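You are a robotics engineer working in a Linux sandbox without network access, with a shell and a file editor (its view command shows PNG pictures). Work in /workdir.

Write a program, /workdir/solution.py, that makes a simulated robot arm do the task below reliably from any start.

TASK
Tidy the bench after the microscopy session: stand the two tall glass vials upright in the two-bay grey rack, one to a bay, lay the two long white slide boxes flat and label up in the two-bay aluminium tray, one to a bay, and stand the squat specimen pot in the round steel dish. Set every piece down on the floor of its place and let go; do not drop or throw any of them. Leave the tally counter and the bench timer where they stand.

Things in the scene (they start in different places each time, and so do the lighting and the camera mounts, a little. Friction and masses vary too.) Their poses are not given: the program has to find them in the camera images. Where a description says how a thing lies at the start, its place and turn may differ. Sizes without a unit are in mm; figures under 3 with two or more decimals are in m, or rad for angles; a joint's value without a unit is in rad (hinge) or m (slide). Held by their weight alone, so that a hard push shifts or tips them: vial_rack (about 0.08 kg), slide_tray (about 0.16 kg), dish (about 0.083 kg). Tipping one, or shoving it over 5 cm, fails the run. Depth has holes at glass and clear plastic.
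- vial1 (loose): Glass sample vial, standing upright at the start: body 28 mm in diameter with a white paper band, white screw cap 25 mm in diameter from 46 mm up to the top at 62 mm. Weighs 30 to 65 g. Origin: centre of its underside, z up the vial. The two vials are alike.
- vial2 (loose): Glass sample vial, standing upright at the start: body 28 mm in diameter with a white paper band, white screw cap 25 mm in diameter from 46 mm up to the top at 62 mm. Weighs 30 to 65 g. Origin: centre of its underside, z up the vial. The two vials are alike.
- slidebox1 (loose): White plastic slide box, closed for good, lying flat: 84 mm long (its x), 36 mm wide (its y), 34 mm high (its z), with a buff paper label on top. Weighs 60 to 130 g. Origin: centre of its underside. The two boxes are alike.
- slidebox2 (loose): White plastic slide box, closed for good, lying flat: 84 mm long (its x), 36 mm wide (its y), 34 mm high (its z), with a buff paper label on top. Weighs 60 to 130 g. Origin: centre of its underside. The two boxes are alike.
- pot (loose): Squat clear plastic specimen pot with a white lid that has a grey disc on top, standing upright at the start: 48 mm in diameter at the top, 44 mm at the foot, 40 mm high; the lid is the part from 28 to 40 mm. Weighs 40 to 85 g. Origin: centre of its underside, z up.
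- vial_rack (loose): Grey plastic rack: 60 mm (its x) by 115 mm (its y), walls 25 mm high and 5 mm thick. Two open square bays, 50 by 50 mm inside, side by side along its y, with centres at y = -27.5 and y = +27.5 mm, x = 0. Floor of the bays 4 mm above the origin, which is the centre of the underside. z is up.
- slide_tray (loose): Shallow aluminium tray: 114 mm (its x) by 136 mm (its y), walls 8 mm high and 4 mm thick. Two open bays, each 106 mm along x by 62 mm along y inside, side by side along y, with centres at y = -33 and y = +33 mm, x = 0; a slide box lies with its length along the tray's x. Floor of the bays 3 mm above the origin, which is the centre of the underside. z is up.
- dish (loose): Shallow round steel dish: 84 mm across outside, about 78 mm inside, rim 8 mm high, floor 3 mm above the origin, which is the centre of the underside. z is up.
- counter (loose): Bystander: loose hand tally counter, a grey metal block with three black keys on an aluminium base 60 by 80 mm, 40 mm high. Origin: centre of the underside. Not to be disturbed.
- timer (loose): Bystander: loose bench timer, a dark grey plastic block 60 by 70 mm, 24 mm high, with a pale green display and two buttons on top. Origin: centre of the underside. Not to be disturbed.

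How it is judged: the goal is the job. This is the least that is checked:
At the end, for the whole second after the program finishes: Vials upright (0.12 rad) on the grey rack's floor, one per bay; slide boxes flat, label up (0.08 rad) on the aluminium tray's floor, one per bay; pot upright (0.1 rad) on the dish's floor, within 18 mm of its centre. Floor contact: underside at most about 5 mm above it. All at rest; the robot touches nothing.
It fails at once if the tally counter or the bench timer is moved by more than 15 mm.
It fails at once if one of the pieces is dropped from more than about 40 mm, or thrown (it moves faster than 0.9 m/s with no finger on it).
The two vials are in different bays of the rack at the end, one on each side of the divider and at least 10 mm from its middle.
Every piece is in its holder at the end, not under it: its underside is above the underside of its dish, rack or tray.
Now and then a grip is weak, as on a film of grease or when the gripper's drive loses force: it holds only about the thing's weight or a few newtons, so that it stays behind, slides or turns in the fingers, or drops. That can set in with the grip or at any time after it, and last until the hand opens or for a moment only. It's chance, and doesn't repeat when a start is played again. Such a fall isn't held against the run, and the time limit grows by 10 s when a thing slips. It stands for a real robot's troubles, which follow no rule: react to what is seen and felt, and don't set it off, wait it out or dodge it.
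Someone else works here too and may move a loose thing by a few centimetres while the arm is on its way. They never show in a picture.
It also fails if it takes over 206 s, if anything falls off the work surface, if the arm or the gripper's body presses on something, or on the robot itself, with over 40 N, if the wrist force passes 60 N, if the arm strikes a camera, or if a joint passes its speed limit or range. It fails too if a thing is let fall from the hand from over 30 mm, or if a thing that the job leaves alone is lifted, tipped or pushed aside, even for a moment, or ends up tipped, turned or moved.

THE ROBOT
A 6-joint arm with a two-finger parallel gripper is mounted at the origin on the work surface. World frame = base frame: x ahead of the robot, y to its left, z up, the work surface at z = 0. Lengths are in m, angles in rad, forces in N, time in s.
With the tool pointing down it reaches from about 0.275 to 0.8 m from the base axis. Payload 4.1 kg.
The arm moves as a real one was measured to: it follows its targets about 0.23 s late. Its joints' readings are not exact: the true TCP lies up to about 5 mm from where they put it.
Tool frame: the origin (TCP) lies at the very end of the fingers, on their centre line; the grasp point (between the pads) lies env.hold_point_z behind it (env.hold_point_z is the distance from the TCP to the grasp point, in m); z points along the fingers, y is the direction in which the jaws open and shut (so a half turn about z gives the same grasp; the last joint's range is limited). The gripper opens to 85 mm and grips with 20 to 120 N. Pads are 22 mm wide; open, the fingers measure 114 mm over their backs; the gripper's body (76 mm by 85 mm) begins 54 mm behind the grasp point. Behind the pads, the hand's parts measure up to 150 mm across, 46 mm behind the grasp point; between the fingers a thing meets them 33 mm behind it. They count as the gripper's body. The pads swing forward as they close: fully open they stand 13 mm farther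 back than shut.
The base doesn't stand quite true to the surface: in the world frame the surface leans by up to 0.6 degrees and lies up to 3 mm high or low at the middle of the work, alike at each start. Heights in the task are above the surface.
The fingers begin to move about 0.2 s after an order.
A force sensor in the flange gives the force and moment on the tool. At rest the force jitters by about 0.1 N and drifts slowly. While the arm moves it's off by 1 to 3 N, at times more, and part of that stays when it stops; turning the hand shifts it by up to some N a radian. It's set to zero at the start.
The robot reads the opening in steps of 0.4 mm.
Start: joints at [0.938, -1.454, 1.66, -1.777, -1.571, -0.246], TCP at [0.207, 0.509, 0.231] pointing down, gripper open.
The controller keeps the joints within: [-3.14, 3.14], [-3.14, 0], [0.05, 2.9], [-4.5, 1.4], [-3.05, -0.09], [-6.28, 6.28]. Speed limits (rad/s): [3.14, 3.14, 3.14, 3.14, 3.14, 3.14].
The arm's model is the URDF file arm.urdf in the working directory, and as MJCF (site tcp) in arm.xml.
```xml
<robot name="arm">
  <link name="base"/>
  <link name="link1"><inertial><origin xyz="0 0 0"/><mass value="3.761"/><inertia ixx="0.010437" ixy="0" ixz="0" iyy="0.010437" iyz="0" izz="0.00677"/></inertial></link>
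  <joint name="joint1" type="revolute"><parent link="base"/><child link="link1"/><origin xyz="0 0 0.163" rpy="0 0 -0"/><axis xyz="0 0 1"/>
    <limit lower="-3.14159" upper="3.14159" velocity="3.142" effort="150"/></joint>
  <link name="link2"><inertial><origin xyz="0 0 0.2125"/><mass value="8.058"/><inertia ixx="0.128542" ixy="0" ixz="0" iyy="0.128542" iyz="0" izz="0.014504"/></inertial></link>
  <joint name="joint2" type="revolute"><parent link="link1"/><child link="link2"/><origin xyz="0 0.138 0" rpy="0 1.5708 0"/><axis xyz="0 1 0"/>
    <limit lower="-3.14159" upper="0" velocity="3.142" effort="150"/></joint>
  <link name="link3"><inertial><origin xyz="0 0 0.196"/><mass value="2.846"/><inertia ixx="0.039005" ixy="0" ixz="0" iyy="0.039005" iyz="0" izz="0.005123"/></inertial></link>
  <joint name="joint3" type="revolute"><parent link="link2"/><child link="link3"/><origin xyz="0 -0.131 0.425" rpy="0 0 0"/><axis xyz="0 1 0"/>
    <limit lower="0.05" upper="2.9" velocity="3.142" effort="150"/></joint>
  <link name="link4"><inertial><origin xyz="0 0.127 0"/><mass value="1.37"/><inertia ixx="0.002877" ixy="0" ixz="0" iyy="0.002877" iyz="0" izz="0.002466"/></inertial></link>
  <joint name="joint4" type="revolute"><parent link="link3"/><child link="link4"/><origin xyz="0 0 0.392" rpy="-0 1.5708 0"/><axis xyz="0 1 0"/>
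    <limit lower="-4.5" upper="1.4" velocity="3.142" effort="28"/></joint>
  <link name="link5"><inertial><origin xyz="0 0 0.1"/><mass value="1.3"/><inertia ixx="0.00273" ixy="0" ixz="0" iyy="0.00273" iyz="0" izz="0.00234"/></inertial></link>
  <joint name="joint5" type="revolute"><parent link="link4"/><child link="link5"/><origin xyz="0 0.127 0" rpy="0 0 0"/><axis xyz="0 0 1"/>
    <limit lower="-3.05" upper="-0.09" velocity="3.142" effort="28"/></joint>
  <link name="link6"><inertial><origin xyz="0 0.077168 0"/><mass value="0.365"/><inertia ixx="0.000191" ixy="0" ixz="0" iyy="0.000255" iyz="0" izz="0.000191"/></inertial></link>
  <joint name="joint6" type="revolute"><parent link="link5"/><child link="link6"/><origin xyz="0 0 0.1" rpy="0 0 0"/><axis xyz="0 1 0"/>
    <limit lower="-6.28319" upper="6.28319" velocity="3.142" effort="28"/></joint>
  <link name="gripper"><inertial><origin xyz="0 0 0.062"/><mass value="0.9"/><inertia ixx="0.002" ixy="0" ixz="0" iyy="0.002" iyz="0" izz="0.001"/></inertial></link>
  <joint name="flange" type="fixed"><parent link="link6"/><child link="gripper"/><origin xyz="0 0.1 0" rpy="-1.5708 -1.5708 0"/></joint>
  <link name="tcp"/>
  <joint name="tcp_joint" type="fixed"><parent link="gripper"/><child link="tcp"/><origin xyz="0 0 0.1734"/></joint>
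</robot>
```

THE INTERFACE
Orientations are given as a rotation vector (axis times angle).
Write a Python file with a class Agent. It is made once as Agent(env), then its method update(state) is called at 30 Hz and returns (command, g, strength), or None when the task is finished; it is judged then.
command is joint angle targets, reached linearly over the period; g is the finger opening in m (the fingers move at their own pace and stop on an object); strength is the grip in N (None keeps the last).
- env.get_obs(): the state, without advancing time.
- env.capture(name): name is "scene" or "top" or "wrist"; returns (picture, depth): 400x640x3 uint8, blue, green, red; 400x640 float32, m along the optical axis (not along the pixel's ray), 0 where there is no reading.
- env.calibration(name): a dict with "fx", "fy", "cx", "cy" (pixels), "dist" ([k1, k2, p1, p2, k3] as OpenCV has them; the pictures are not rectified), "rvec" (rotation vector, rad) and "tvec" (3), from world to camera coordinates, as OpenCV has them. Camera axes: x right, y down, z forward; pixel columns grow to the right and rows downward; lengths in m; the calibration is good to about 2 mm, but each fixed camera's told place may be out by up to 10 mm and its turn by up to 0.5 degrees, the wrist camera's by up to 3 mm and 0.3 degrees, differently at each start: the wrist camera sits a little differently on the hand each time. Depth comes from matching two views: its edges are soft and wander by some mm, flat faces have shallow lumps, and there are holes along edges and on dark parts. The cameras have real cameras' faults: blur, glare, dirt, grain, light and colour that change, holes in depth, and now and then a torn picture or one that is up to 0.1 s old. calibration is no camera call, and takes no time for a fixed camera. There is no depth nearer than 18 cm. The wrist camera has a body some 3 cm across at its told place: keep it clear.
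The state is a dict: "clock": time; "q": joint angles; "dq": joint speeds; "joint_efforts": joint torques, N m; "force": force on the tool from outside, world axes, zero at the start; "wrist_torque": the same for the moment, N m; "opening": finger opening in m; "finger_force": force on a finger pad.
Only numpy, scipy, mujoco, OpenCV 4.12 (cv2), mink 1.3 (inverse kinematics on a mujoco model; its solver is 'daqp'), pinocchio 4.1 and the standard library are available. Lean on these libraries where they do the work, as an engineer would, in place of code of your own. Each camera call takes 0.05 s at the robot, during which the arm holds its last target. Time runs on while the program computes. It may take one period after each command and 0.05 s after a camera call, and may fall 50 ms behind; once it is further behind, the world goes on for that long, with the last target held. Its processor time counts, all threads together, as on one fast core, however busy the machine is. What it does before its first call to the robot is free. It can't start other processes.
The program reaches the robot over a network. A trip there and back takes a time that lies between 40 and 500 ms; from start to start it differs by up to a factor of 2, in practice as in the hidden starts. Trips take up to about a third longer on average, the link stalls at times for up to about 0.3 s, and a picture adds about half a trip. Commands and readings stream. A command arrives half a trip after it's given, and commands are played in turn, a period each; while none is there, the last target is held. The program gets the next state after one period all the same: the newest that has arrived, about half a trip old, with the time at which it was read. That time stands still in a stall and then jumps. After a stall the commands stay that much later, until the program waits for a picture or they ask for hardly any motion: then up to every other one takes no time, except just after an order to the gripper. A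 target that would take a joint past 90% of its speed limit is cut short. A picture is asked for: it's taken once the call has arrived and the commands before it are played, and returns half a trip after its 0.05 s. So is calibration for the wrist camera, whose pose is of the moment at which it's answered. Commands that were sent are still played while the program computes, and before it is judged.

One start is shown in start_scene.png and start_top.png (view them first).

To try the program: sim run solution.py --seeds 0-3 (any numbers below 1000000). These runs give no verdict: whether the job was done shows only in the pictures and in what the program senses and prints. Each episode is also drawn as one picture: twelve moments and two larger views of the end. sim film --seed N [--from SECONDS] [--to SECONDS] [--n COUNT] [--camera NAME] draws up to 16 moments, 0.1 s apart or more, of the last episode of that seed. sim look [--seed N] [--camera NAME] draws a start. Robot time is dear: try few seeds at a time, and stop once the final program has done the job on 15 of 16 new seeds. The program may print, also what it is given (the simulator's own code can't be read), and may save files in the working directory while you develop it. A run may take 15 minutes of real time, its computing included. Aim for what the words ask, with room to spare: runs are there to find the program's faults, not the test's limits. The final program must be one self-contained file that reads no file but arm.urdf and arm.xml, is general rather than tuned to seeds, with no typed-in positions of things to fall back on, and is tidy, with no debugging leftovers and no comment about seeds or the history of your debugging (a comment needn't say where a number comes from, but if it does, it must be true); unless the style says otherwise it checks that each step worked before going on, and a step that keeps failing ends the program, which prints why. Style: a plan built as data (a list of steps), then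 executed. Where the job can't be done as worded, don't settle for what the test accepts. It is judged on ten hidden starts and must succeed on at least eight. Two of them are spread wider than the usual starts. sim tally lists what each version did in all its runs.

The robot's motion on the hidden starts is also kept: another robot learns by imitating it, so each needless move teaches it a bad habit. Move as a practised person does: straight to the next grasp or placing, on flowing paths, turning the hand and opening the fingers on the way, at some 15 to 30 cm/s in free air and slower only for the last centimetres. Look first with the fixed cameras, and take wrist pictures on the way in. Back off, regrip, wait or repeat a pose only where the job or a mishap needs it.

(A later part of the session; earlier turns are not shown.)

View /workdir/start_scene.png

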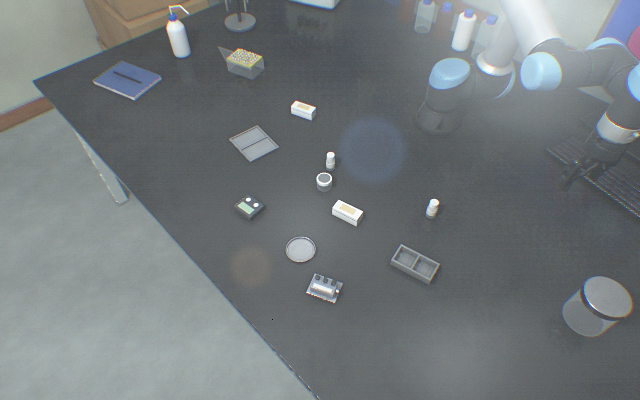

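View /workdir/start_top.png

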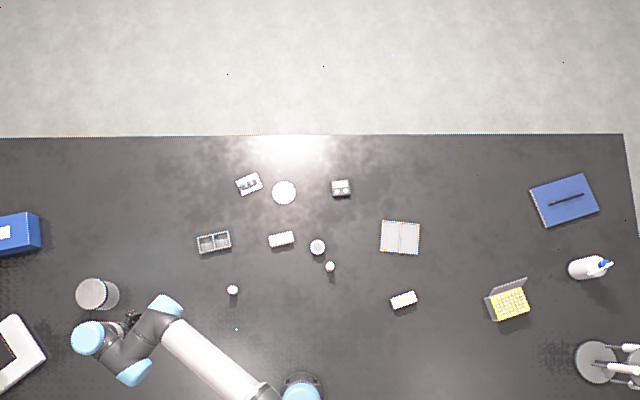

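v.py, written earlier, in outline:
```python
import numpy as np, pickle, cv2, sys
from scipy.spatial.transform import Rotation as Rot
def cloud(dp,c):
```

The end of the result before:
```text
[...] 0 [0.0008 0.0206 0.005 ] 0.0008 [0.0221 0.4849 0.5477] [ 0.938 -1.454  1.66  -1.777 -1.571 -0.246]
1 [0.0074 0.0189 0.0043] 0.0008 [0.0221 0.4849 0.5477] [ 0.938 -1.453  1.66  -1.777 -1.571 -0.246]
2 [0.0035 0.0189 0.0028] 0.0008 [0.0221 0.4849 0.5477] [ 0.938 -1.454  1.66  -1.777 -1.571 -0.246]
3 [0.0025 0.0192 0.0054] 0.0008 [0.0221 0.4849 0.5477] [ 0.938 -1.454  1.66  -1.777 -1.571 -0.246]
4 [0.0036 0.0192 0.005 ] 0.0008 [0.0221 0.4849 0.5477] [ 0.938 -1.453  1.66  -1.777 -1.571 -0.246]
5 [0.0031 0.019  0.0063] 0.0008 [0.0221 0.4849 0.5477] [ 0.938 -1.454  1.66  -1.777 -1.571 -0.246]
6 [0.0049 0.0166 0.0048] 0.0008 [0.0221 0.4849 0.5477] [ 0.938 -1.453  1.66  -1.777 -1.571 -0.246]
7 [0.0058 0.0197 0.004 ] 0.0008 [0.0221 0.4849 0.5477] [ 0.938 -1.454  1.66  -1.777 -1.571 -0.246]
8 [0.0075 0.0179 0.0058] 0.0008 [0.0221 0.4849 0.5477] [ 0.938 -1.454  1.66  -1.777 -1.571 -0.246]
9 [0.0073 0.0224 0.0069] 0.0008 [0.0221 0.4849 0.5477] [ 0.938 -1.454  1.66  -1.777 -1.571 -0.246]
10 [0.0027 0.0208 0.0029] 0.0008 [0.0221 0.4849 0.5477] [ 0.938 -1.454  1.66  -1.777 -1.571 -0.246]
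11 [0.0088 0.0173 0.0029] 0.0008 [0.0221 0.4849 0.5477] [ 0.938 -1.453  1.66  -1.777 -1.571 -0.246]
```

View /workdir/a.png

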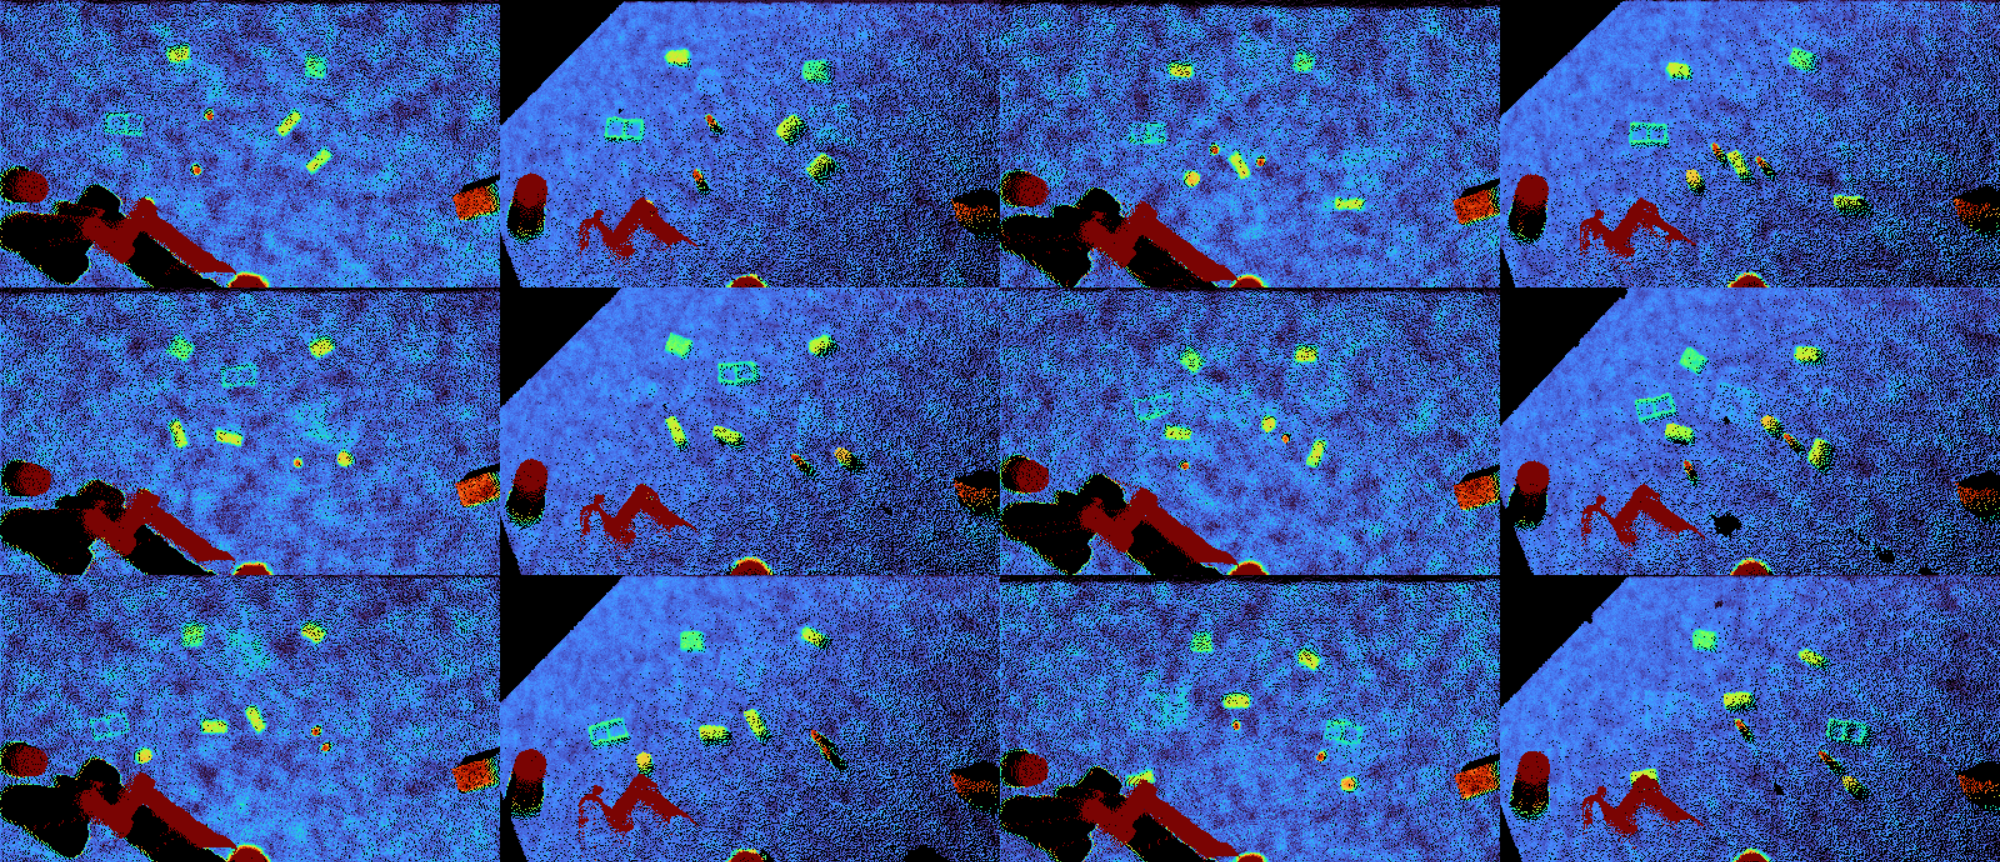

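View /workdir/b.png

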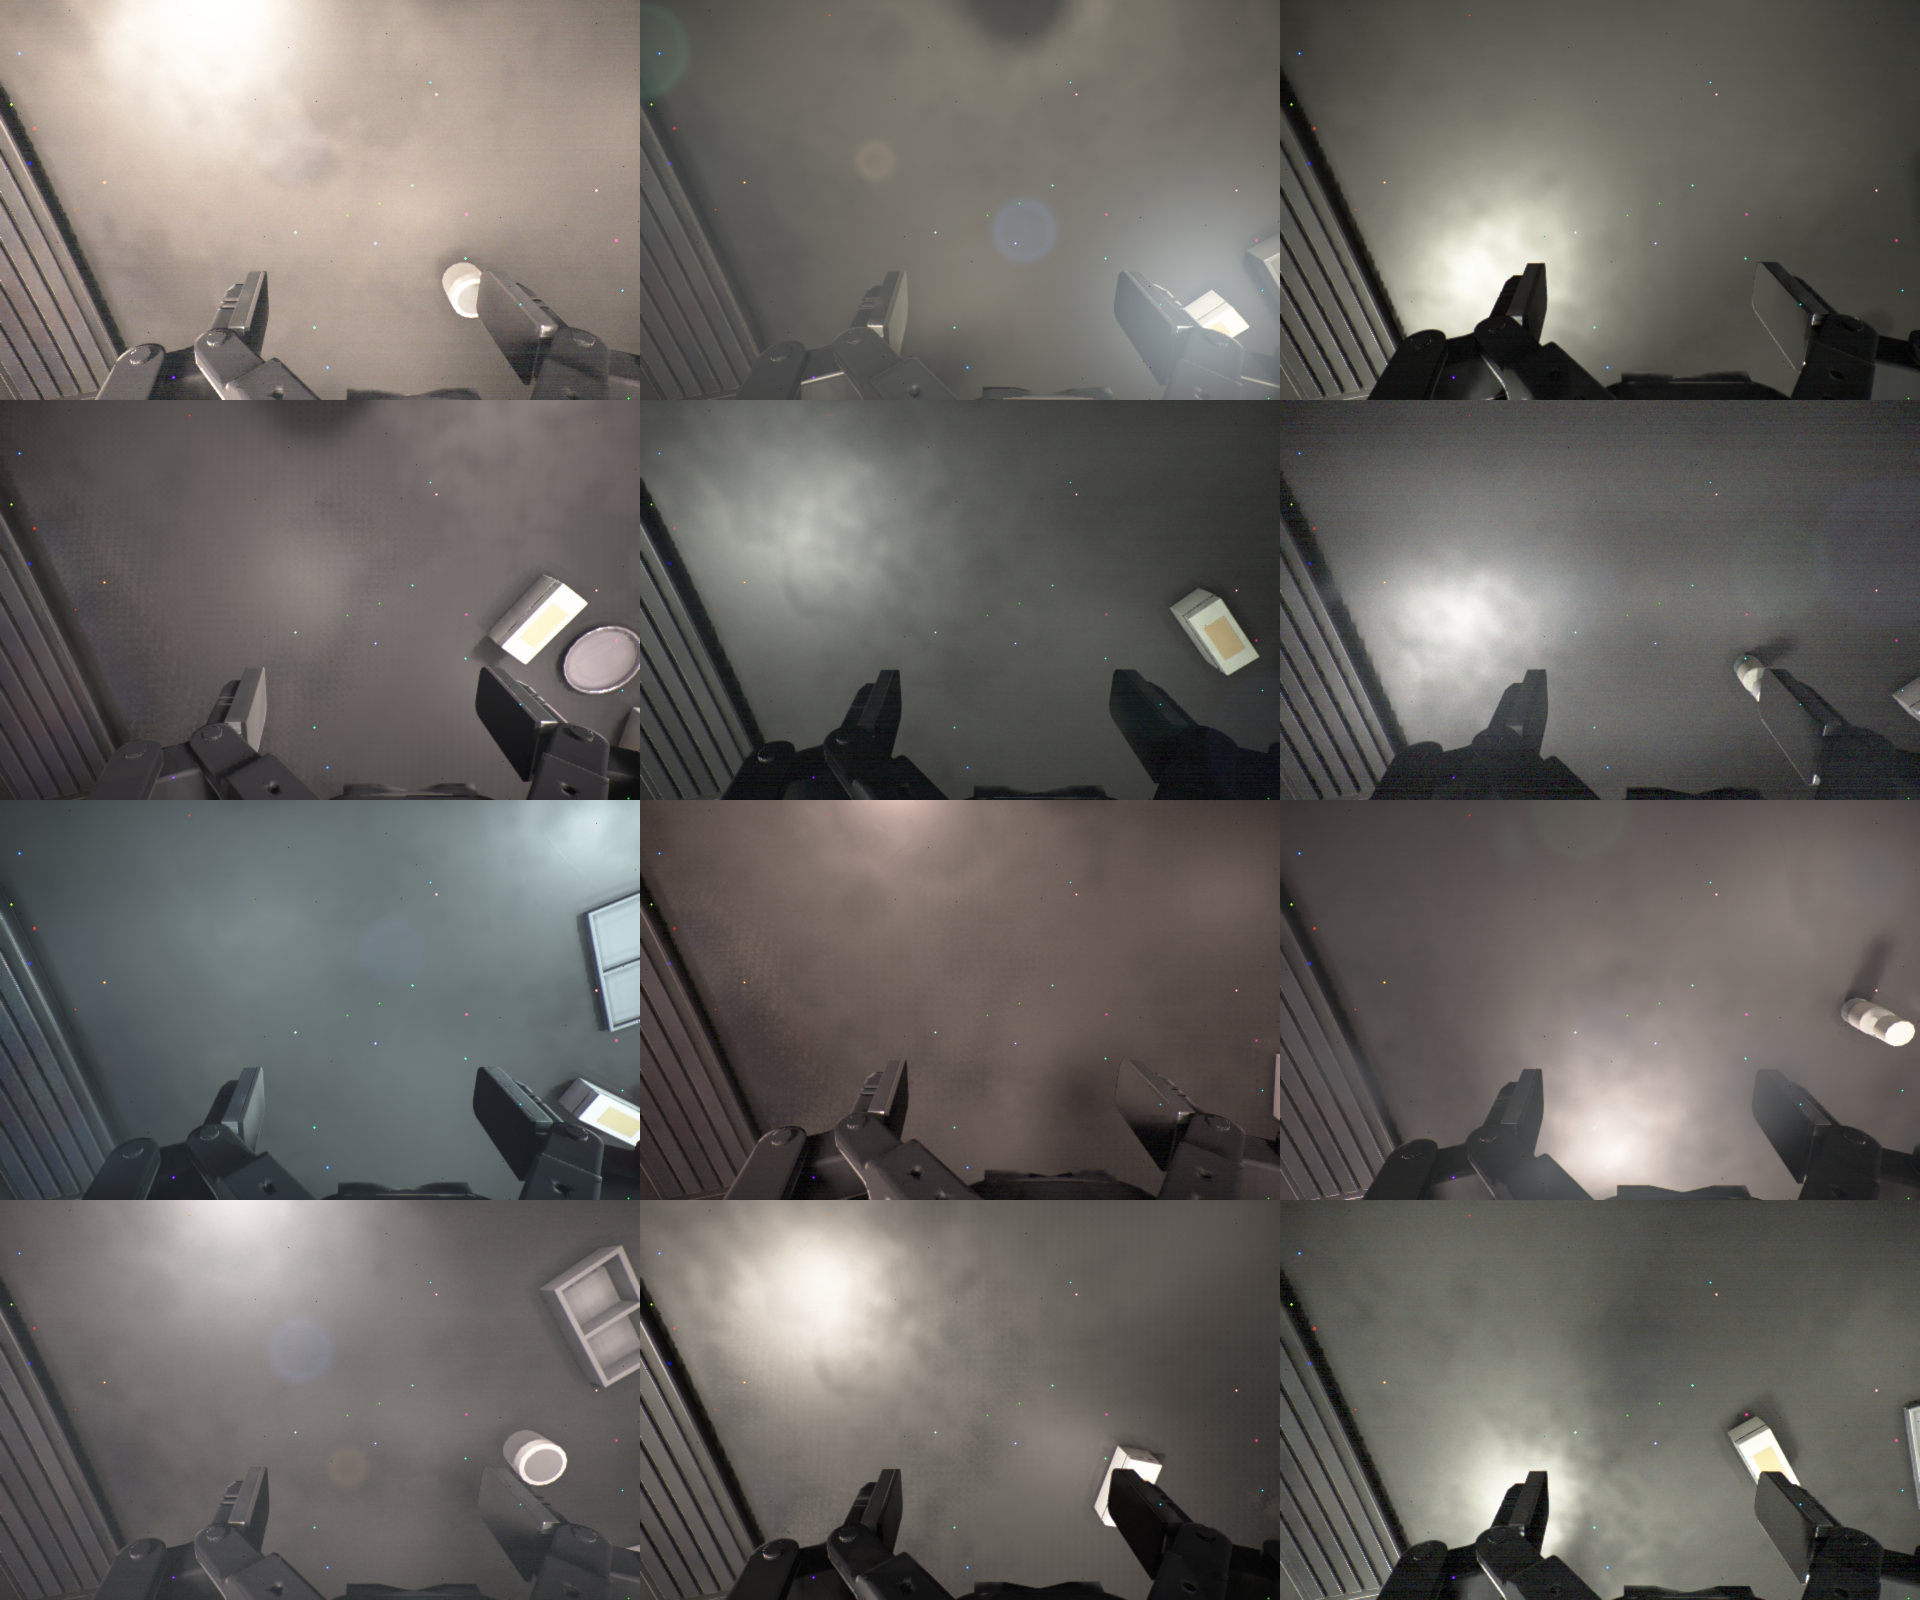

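```bash
cd /workdir; cat > probe2.py <<'E'
import numpy as np, pickle, time, os, mujoco, mink
from scipy.spatial.transform import Rotation as Rot
class Agent:
    def __init__(s, env):
        s.env=env; s.m=mujoco.MjModel.from_xml_path('arm.xml'); s.c=mink.Configuration(s.m)
        s.task=mink.FrameTask('tcp','site',1,1); s.log=[]; s.pics=[]; s.g=.085
        s.st=env.get_obs(); s.c.update(s.st['q']); s.gen=s.run()
    def ik(s,p,yaw):
        R=Rot.from_euler('z',yaw).as_matrix()@np.diag([1,-1,-1.])
        s.task.set_target(mink.SE3.from_rotation_and_translation(mink.SO3.from_matrix(R),p))
        for i in range(3): s.c.integrate_inplace(mink.solve_ik(s.c,[s.task],1,'daqp',1e-6),1)
        return s.c.q.copy()
    def go(s,p,yaw,T):
        a=np.r_[s.p]; b=np.r_[p,yaw]; n=int(T*30)
        for i in range(1,n+1):
            t=i/n; t=t**3*(10-15*t+6*t*t); s.p=a+(b-a)*t; yield s.ik(s.p[:3],s.p[3])
    def wait(s,T):
        for i in range(int(T*30)): yield s.c.q.copy()
    def snap(s):
        a=s.env.get_obs(); im,dp=s.env.capture('wrist'); b=s.env.get_obs(); s.pics.append(dict(im=im,dp=dp,a=a,b=b,cmd=s.c.q.copy(),n=len(s.log)))
    def run(s):
        T=s.c.get_transform_frame_to_world('tcp','site'); R=T.rotation().as_matrix()
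        s.p=np.r_[T.translation(),np.arctan2(R[1,0],R[0,0])]
        s.cal=s.env.calibration('wrist')
        for p,y,g in [((.5,.25,.14),.8,.05),((.68,.15,.14),0,.06),((.68,-.15,.14),0,.03),((.5,-.25,.14),-.5,.07),((.48,0,.14),0,0)]:
            s.g=g
            yield from s.go(p,y,1.6); s.snap(); yield from s.wait(.5); s.snap()
            s.pics[-1]['cal']=s.env.calibration('wrist')
        yield from s.go((.3,0,.14),0,1.2); yield from s.go((.3,0,.012),0,1.2); yield from s.wait(.5); s.snap()
        f0=s.st['force'][2]
        while s.st['force'][2]-f0<3 and s.p[2]>-.01:
            s.p[2]-=.004/30; yield s.ik(s.p[:3],0)
        yield from s.wait(.6); yield from s.go((.3,0,.05),0,.8); yield from s.wait(.5)
        k=0
        while os.path.exists(f'data/w{k}.pkl'): k+=1
        pickle.dump((s.log,s.pics,s.cal),open(f'data/w{k}.pkl','wb'))
    def update(s,st):
        s.st=st; q=next(s.gen,None)
        if q is None: return None
        s.log.append((st,q,s.g)); return q,s.g,20
E
sim run probe2.py --seeds 2; ls pics
cat > v5.py <<'E'
from v import *
import mujoco
np.set_printoptions(precision=4,suppress=True,linewidth=200)
m=mujoco.MjModel.from_xml_path('arm.xml');dd=mujoco.MjData(m)
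def fk(q):
    dd.qpos[:]=q;mujoco.mj_kinematics(m,dd);return dd.site_xpos[0].copy(),dd.site_xmat[0].reshape(3,3).copy()
log,pics,cal=pickle.load(open('data/w0.pkl','rb'))
for i,(st,q,g) in enumerate(log):
    if i<70 and i%2==0 or i>len(log)-130 and i%3==0: print(i,round(st['clock'],3),fk(q)[0],fk(st['q'])[0],st['force'].round(1),g,round(st['opening'],4),round(st['finger_force'],1))
T=[]
for p in pics:
    print(p['a']['clock'],p['b']['clock'],(fk(p['a']['q'])[0]-fk(p['cmd'])[0])*1e3,(fk(p['b']['q'])[0]-fk(p['cmd'])[0])*1e3,p['b']['force'])
    if 'cal' in p:
        c=p['cal'];R=Rot.from_rotvec(c['rvec']).as_matrix();pt,Rt=fk(p['b']['q']);print('  ',Rt.T@(-R.T@c['tvec']-pt))
        P=cloud(p['dp'],c);T.append(np.hstack([p['im'],hcol(P[...,2],p['dp']>0,-.01,.06)]))
        Q=P[p['dp']>0][::7];A=np.c_[Q[:,:2]-pt[:2],np.ones(len(Q))]; w=abs(Q[:,2])<.015
        for i in range(8):
            c=np.linalg.lstsq(A[w],Q[w,2],rcond=None)[0]; r=Q[:,2]-A@c; w=abs(r)<.002
        print('   plane',pt,c)
cv2.imwrite('a.png',np.vstack(T))
E
python v5.py
```

View /workdir/a.png

```text
seed 2: stopped at 21.25 s: the force at the wrist passed 60 N (21.25 s)
  peaks (forces smoothed over 0.04 s; joint_speed as a share of its limit): {'wrist_N': 60.56, 'joint_speed': 0.26}; upsets: ['vial1 was moved 19 mm at 7.3 s']
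seed 2 drawn, picture: /workdir/pics/film_13_2.png
1 run
film_13_2.png
Traceback (most recent call last):
  File "/workdir/v5.py", line 7, in <module>
    log,pics,cal=pickle.load(open('data/w0.pkl','rb'))
                             ~~~~^^^^^^^^^^^^^^^^^^^^
FileNotFoundError: [Errno 2] No such file or directory: 'data/w0.pkl'
```

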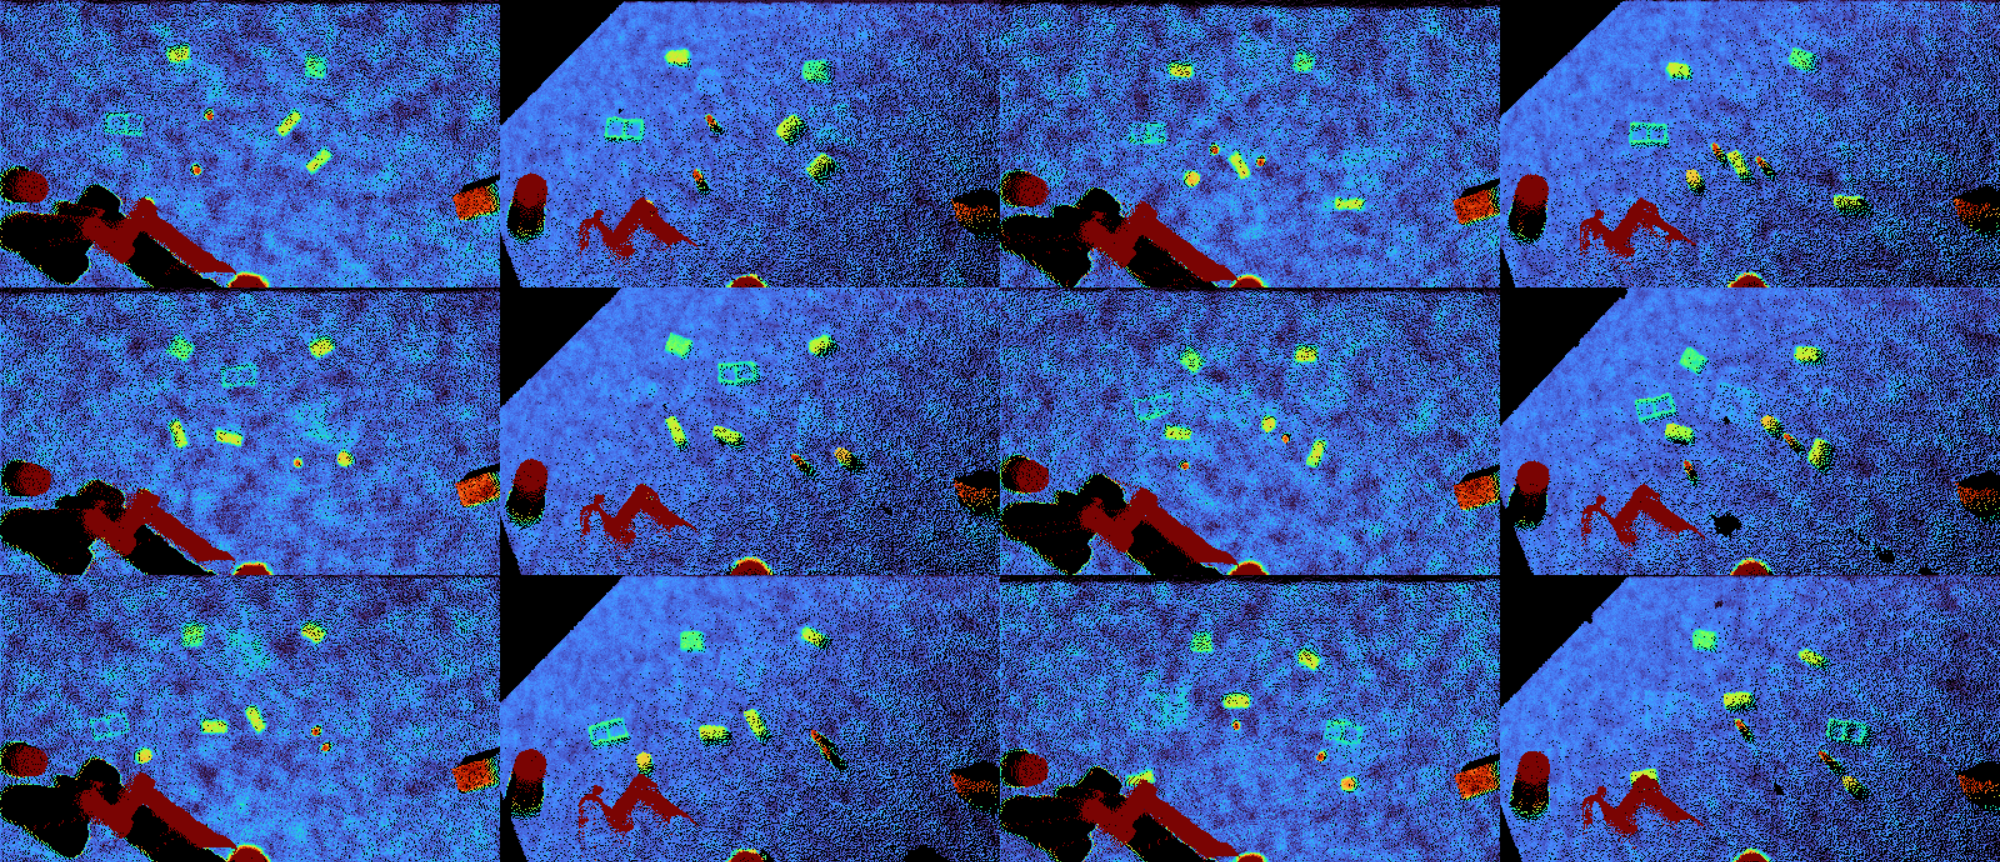

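```bash
cd /workdir; python - <<'E'
s=open('probe2.py').read()
s=s.replace("s.go((.3,0,.012),0,1.2)","s.go((.3,0,.007),0,1.2)").replace("s.p[2]-=.004/30","s.p[2]-=.0012/30").replace("f0<3","f0<1.5")
s=s.replace("f0=s.st","pickle.dump((s.log,s.pics,s.cal),open('data/w0.pkl','wb')); f0=s.st").replace("yield from s.wait(.6); ","").replace("f'data/w{k}.pkl','wb'","'data/w0.pkl','wb'").replace("yield from s.go((.3,0,.05),0,.8)","yield from s.wait(.4); yield from s.go((.3,0,.05),0,.8)")
open('probe2.py','w').write(s)
E
sim run probe2.py --seeds 2;python v5.py
```

View /workdir/a.png

```text
seed 2: ran (26.13 s)
  peaks (forces smoothed over 0.04 s; joint_speed as a share of its limit): {'wrist_N': 44.65, 'joint_speed': 0.26}; upsets: ['vial1 was moved 19 mm at 7.3 s']
seed 2 drawn, picture: /workdir/pics/film_14_2.png
1 run
0 0.0 [0.2075 0.5093 0.2313] [0.2075 0.5094 0.2313] [0. 0. 0.] 0.05 0.0856 0.0
2 0.158 [0.2081 0.5088 0.2311] [0.2075 0.5094 0.2313] [-0.2  0.1  0.1] 0.05 0.0856 0.0
4 0.225 [0.2103 0.5069 0.2304] [0.2075 0.5094 0.2313] [-0.2  0.  -0.1] 0.05 0.0856 0.0
6 0.292 [0.2147 0.503  0.2291] [0.2075 0.5094 0.2313] [0.1 0.2 0.1] 0.05 0.0856 0.0
8 0.358 [0.2217 0.4967 0.2268] [0.2075 0.5094 0.2313] [ 0.1 -0.   0.1] 0.05 0.0856 0.0
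10 0.425 [0.2317 0.4879 0.2237] [0.2075 0.5093 0.2313] [-0.2 -0.   0. ] 0.05 0.0856 0.0
12 0.492 [0.2445 0.4765 0.2197] [0.2079 0.509  0.2312] [-0.2  0.1  0. ] 0.05 0.0831 0.0
14 0.558 [0.2601 0.4627 0.2149] [0.2091 0.5079 0.2308] [-0.4  0.4  0.2] 0.05 0.0742 0.0
16 0.625 [0.2782 0.4467 0.2092] [0.2116 0.5057 0.23  ] [-0.   1.1  0.4] 0.05 0.065 0.0
18 0.683 [0.2982 0.4289 0.203 ] [0.2153 0.5025 0.2289] [-0.3  0.8  0.6] 0.05 0.0564 0.0
20 0.758 [0.3198 0.4098 0.1962] [0.2227 0.4962 0.2266] [-0.8  0.2  0.2] 0.05 0.0501 0.0
22 0.817 [0.3423 0.3898 0.1892] [0.2307 0.4894 0.2242] [-0.5  0.5  1.4] 0.05 0.0501 0.0
24 0.892 [0.3651 0.3696 0.1821] [0.2439 0.4781 0.2202] [ 0.1 -0.4  1.1] 0.05 0.0501 0.0
26 0.95 [0.3877 0.3496 0.1751] [0.2564 0.4674 0.2164] [-1.1  0.8  0.9] 0.05 0.0501 0.0
28 1.025 [0.4092 0.3305 0.1683] [0.2752 0.4515 0.2106] [-0.5  0.4  1.2] 0.05 0.0501 0.0
30 1.092 [0.4293 0.3127 0.1621] [0.294  0.4354 0.2048] [-0.3 -0.2  0.5] 0.05 0.0501 0.0
32 1.15 [0.4473 0.2967 0.1564] [0.3118 0.4202 0.1994] [-0.9 -0.9  1.7] 0.05 0.0501 0.0
34 1.225 [0.4629 0.2829 0.1516] [0.3357 0.3996 0.192 ] [-1.6 -1.4  0.7] 0.05 0.0501 0.0
36 1.292 [0.4758 0.2715 0.1476] [0.3575 0.3806 0.1852] [ 0.7 -2.2  0.2] 0.05 0.0501 0.0
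38 1.35 [0.4857 0.2626 0.1445] [0.3764 0.364  0.1793] [-1.6 -0.9 -1.5] 0.05 0.0501 0.0
40 1.425 [0.4928 0.2564 0.1422] [0.3999 0.3431 0.172 ] [ 0.3 -2.1 -1.8] 0.05 0.0501 0.0
42 1.492 [0.4972 0.2525 0.1409] [0.4194 0.3255 0.1658] [ 1.2 -1.4 -1.1] 0.05 0.0501 0.0
44 1.558 [0.4994 0.2506 0.1402] [0.4372 0.3093 0.1602] [ 0.1  0.3 -1. ] 0.05 0.0501 0.0
46 1.625 [0.5  0.25 0.14] [0.4529 0.2948 0.1552] [ 0.3 -1.8 -1.4] 0.05 0.0501 0.0
48 1.692 [0.5  0.25 0.14] [0.4661 0.2825 0.151 ] [ 0.4 -1.7 -0.9] 0.05 0.0501 0.0
50 2.083 [0.5  0.25 0.14] [0.4979 0.252  0.1406] [-0.4 -1.1 -0.3] 0.05 0.0501 0.0
52 2.15 [0.5  0.25 0.14] [0.4988 0.2511 0.1404] [-0.8 -1.2 -0.2] 0.05 0.0501 0.0
54 2.217 [0.5  0.25 0.14] [0.4993 0.2506 0.1402] [-0.9 -0.7  0.2] 0.05 0.0501 0.0
56 2.283 [0.5  0.25 0.14] [0.4996 0.2504 0.1401] [-0.8 -0.7  0.3] 0.05 0.0501 0.0
58 2.35 [0.5  0.25 0.14] [0.4998 0.2502 0.1401] [-1.  -0.4  0.4] 0.05 0.0501 0.0
60 2.408 [0.5  0.25 0.14] [0.4999 0.2501 0.14  ] [-1.  -0.7  0.4] 0.05 0.0501 0.0
62 2.475 [0.5  0.25 0.14] [0.4999 0.2501 0.14  ] [-0.9 -0.8  0.2] 0.05 0.0501 0.0
64 3.033 [0.5001 0.2499 0.14  ] [0.5  0.25 0.14] [-0.9 -0.7  0.1] 0.06 0.0501 0.0
66 3.108 [0.5009 0.2495 0.14  ] [0.5  0.25 0.14] [-0.8 -0.7  0.2] 0.06 0.0501 0.0
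68 3.175 [0.5029 0.2484 0.14  ] [0.5  0.25 0.14] [-0.8 -0.6  0.1] 0.06 0.0501 0.0
477 20.358 [ 0.3   -0.     0.004] [0.3    0.     0.0047] [-2.2 -1.1 -0.2] 0 0.0 0.0
480 20.458 [ 0.3    -0.      0.0038] [0.3    0.     0.0046] [-2.  -1.  -0.2] 0 0.0 0.0
483 20.558 [ 0.3    -0.      0.0037] [ 0.3    -0.      0.0044] [-1.8 -1.1 -0.2] 0 0.0 0.0
486 20.658 [0.3    0.     0.0036] [ 0.3    -0.      0.0043] [-1.8 -1.2 -0.3] 0 0.0 0.0
489 20.758 [0.3    0.     0.0035] [ 0.3    -0.      0.0042] [-2.  -1.1 -0.2] 0 0.0 0.0
492 20.858 [0.3    0.     0.0034] [0.3    0.     0.0041] [-2.1 -1.5 -0.4] 0 0.0 0.0
495 20.958 [0.3    0.     0.0032] [0.3   0.    0.004] [-1.8 -1.4 -0.1] 0 0.0 0.0
498 21.058 [ 0.3    -0.      0.0031] [0.3    0.     0.0038] [-1.8 -0.7 -0.2] 0 0.0 0.0
501 21.158 [ 0.3   -0.     0.003] [0.3    0.     0.0037] [-1.9 -0.9 -0.4] 0 0.0 0.0
504 21.258 [0.3    0.     0.0029] [ 0.3    -0.      0.0036] [-2.  -0.9 -0.1] 0 0.0 0.0
507 21.358 [0.3    0.     0.0028] [0.3    0.     0.0035] [-2.1 -1.   0.1] 0 0.0 0.0
510 21.458 [0.3    0.     0.0026] [0.3    0.     0.0034] [-1.8 -1.  -0.2] 0 0.0 0.0
513 21.558 [ 0.3    -0.      0.0025] [ 0.3    -0.      0.0032] [-2.  -1.1 -0.2] 0 0.0 0.0
516 21.658 [0.3    0.     0.0024] [ 0.3    -0.      0.0031] [-1.7 -1.2  0.1] 0 0.0 0.0
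519 21.758 [ 0.3    -0.      0.0023] [0.3   0.    0.003] [-1.7 -1.   0. ] 0 0.0 0.0
522 21.85 [0.3    0.     0.0022] [ 0.3    -0.      0.0029] [-1.8 -1.5  0.1] 0 0.0 0.0
525 21.958 [0.3   0.    0.002] [ 0.3    -0.      0.0028] [-1.7 -1.6  0. ] 0 0.0 0.0
528 22.05 [ 0.3    -0.      0.0019] [ 0.3    -0.      0.0027] [-1.4 -1.8 -0.1] 0 0.0 0.0
531 22.158 [ 0.3    -0.      0.0018] [ 0.3    -0.      0.0025] [-2.  -1.7  0. ] 0 0.0 0.0
534 22.258 [ 0.3    -0.      0.0017] [0.3    0.     0.0024] [-1.6 -1.5  0.2] 0 0.0 0.0
537 22.358 [ 0.3    -0.      0.0016] [ 0.3    -0.      0.0023] [-1.7 -1.5  0.2] 0 0.0 0.0
540 22.45 [0.3    0.     0.0014] [0.3    0.     0.0022] [-1.7 -1.5  0.2] 0 0.0 0.0
543 22.55 [ 0.3    -0.      0.0013] [0.3    0.     0.0021] [-1.6 -1.9 -0.1] 0 0.0 0.0
546 22.658 [0.3    0.     0.0012] [ 0.3    -0.      0.0019] [-1.7 -1.8 -0. ] 0 0.0 0.0
549 22.75 [0.3    0.     0.0011] [ 0.3    -0.      0.0018] [-1.8 -1.8  0.2] 0 0.0 0.0
552 22.858 [0.3   0.    0.001] [ 0.3    -0.      0.0017] [-1.9 -1.6  0.1] 0 0.0 0.0
555 22.958 [ 0.3    -0.      0.0009] [ 0.3    -0.      0.0016] [-2.5 -1.4  1.3] 0 0.0 0.6
558 23.05 [ 0.3    -0.      0.0009] [ 0.3    -0.      0.0015] [-4.9 -0.5  7.2] 0 0.0 3.4
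561 23.158 [ 0.3    -0.      0.0009] [ 0.3001 -0.      0.0014] [-8.3  0.7 15.3] 0 0.0 7.4
564 23.258 [ 0.3    -0.      0.0009] [ 0.3001 -0.      0.0014] [-12.    2.2  23.1] 0 0.0 11.3
567 23.358 [ 0.3    -0.      0.0009] [ 0.3001 -0.0001  0.0013] [-15.6   3.9  31.5] 0 0.0 15.5
570 23.45 [ 0.3    -0.      0.0026] [ 0.3001 -0.0001  0.0013] [-18.3   4.6  37.3] 0 0.0 18.4
573 23.558 [ 0.3    -0.      0.0084] [ 0.3001 -0.0001  0.0013] [-19.8   4.9  40.6] 0 0.0 20.0
576 23.658 [ 0.3    -0.      0.0179] [ 0.3001 -0.0001  0.0013] [-19.6   4.9  39.3] 0 0.0 19.4
579 23.75 [ 0.3    -0.      0.0293] [0.3    0.     0.0015] [-4.1 -0.8  4. ] 0 0.0 1.7
582 23.858 [ 0.3    -0.      0.0397] [0.2999 0.     0.0037] [-1.2 -1.5  0.4] 0 0.0 0.0
585 23.958 [ 0.3    -0.      0.0468] [0.3    0.     0.0089] [-2.1 -1.5 -0.6] 0 0.0 0.0
588 24.058 [ 0.3    -0.      0.0498] [ 0.3001 -0.0001  0.0169] [-1.8 -1.8  0. ] 0 0.0 0.0
591 24.158 [ 0.3  -0.    0.05] [ 0.3003 -0.0002  0.0264] [-1.7 -1.1 -0.6] 0 0.0 0.0
594 24.242 [ 0.3  -0.    0.05] [ 0.3004 -0.0002  0.0341] [-2.  -1.4  0.3] 0 0.0 0.0
597 24.358 [ 0.3  -0.    0.05] [ 0.3004 -0.0002  0.0424] [-2.1 -1.6  0. ] 0 0.0 0.0
600 24.458 [ 0.3  -0.    0.05] [ 0.3003 -0.0001  0.0465] [-1.7 -1.4  0.2] 0 0.0 0.0
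603 24.558 [ 0.3  -0.    0.05] [ 0.3001 -0.0001  0.0484] [-1.4 -1.8  0.4] 0 0.0 0.0
1.6917 2.0167 [-33.9333  32.4553  11.0087] [-3.5795  3.4348  1.1195] [-0.6333 -0.5942 -0.135 ]
2.5083 2.8333 [-0.0573  0.0567  0.0104] [-0.0014  0.0025  0.0086] [-0.8019 -0.5183  0.1519]
   [ 0.0788 -0.0216 -0.1425]
   plane [0.5  0.25 0.14] [0.0148 0.012  0.0034]
4.6083 4.925 [-22.1842  12.7677   0.1598] [-2.4906  1.3925 -0.031 ] [-2.2839 -1.6361 -0.1244]
5.425 5.7333 [-0.0358  0.0147 -0.0012] [-0.0061  0.0023 -0.0086] [-2.3361 -1.1131  0.306 ]
   [ 0.0788 -0.0216 -0.1425]
   plane [0.68 0.15 0.14] [0.0144 0.0088 0.0035]
7.5083 7.825 [ 0.8055 37.3496 -0.0036] [ 0.1025  4.1154 -0.0344] [-2.3401 -1.7154  0.1782]
8.3167 8.6417 [ 0.0017  0.0576 -0.0023] [0.0004 0.0009 0.0016] [-1.7639 -1.4272  0.1122]
   [ 0.0788 -0.0216 -0.1425]
   plane [ 0.68 -0.15  0.14] [0.0151 0.0026 0.0016]
10.425 10.7333 [21.6104 11.3073  0.2371] [2.5815 1.2579 0.102 ] [-2.6774 -0.8627 -0.4071]
11.2333 11.55 [0.0411 0.0121 0.0066] [0.0041 0.0009 0.0033] [-2.3435 -1.2823  0.1726]
   [ 0.0788 -0.0216 -0.1425]
   plane [ 0.5  -0.25  0.14] [ 0.0133 -0.0011  0.0002]
13.3167 13.6417 [  3.2846 -30.9612   0.083 ] [ 0.3794 -3.2398  0.0205] [-0.9359 -1.175   0.108 ]
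14.1417 14.4667 [ 0.0081 -0.0399  0.0073] [-0.0031 -0.0055 -0.0036] [-1.4931 -1.3963 -0.3369]
   [ 0.0788 -0.0216 -0.1425]
   plane [ 0.48 -0.    0.14] [0.0149 0.0047 0.0015]
17.5333 17.8583 [ 0.0109 -0.0059  0.7697] [0.0048 0.0008 0.0498] [-1.8485 -1.4096  0.0462]
```

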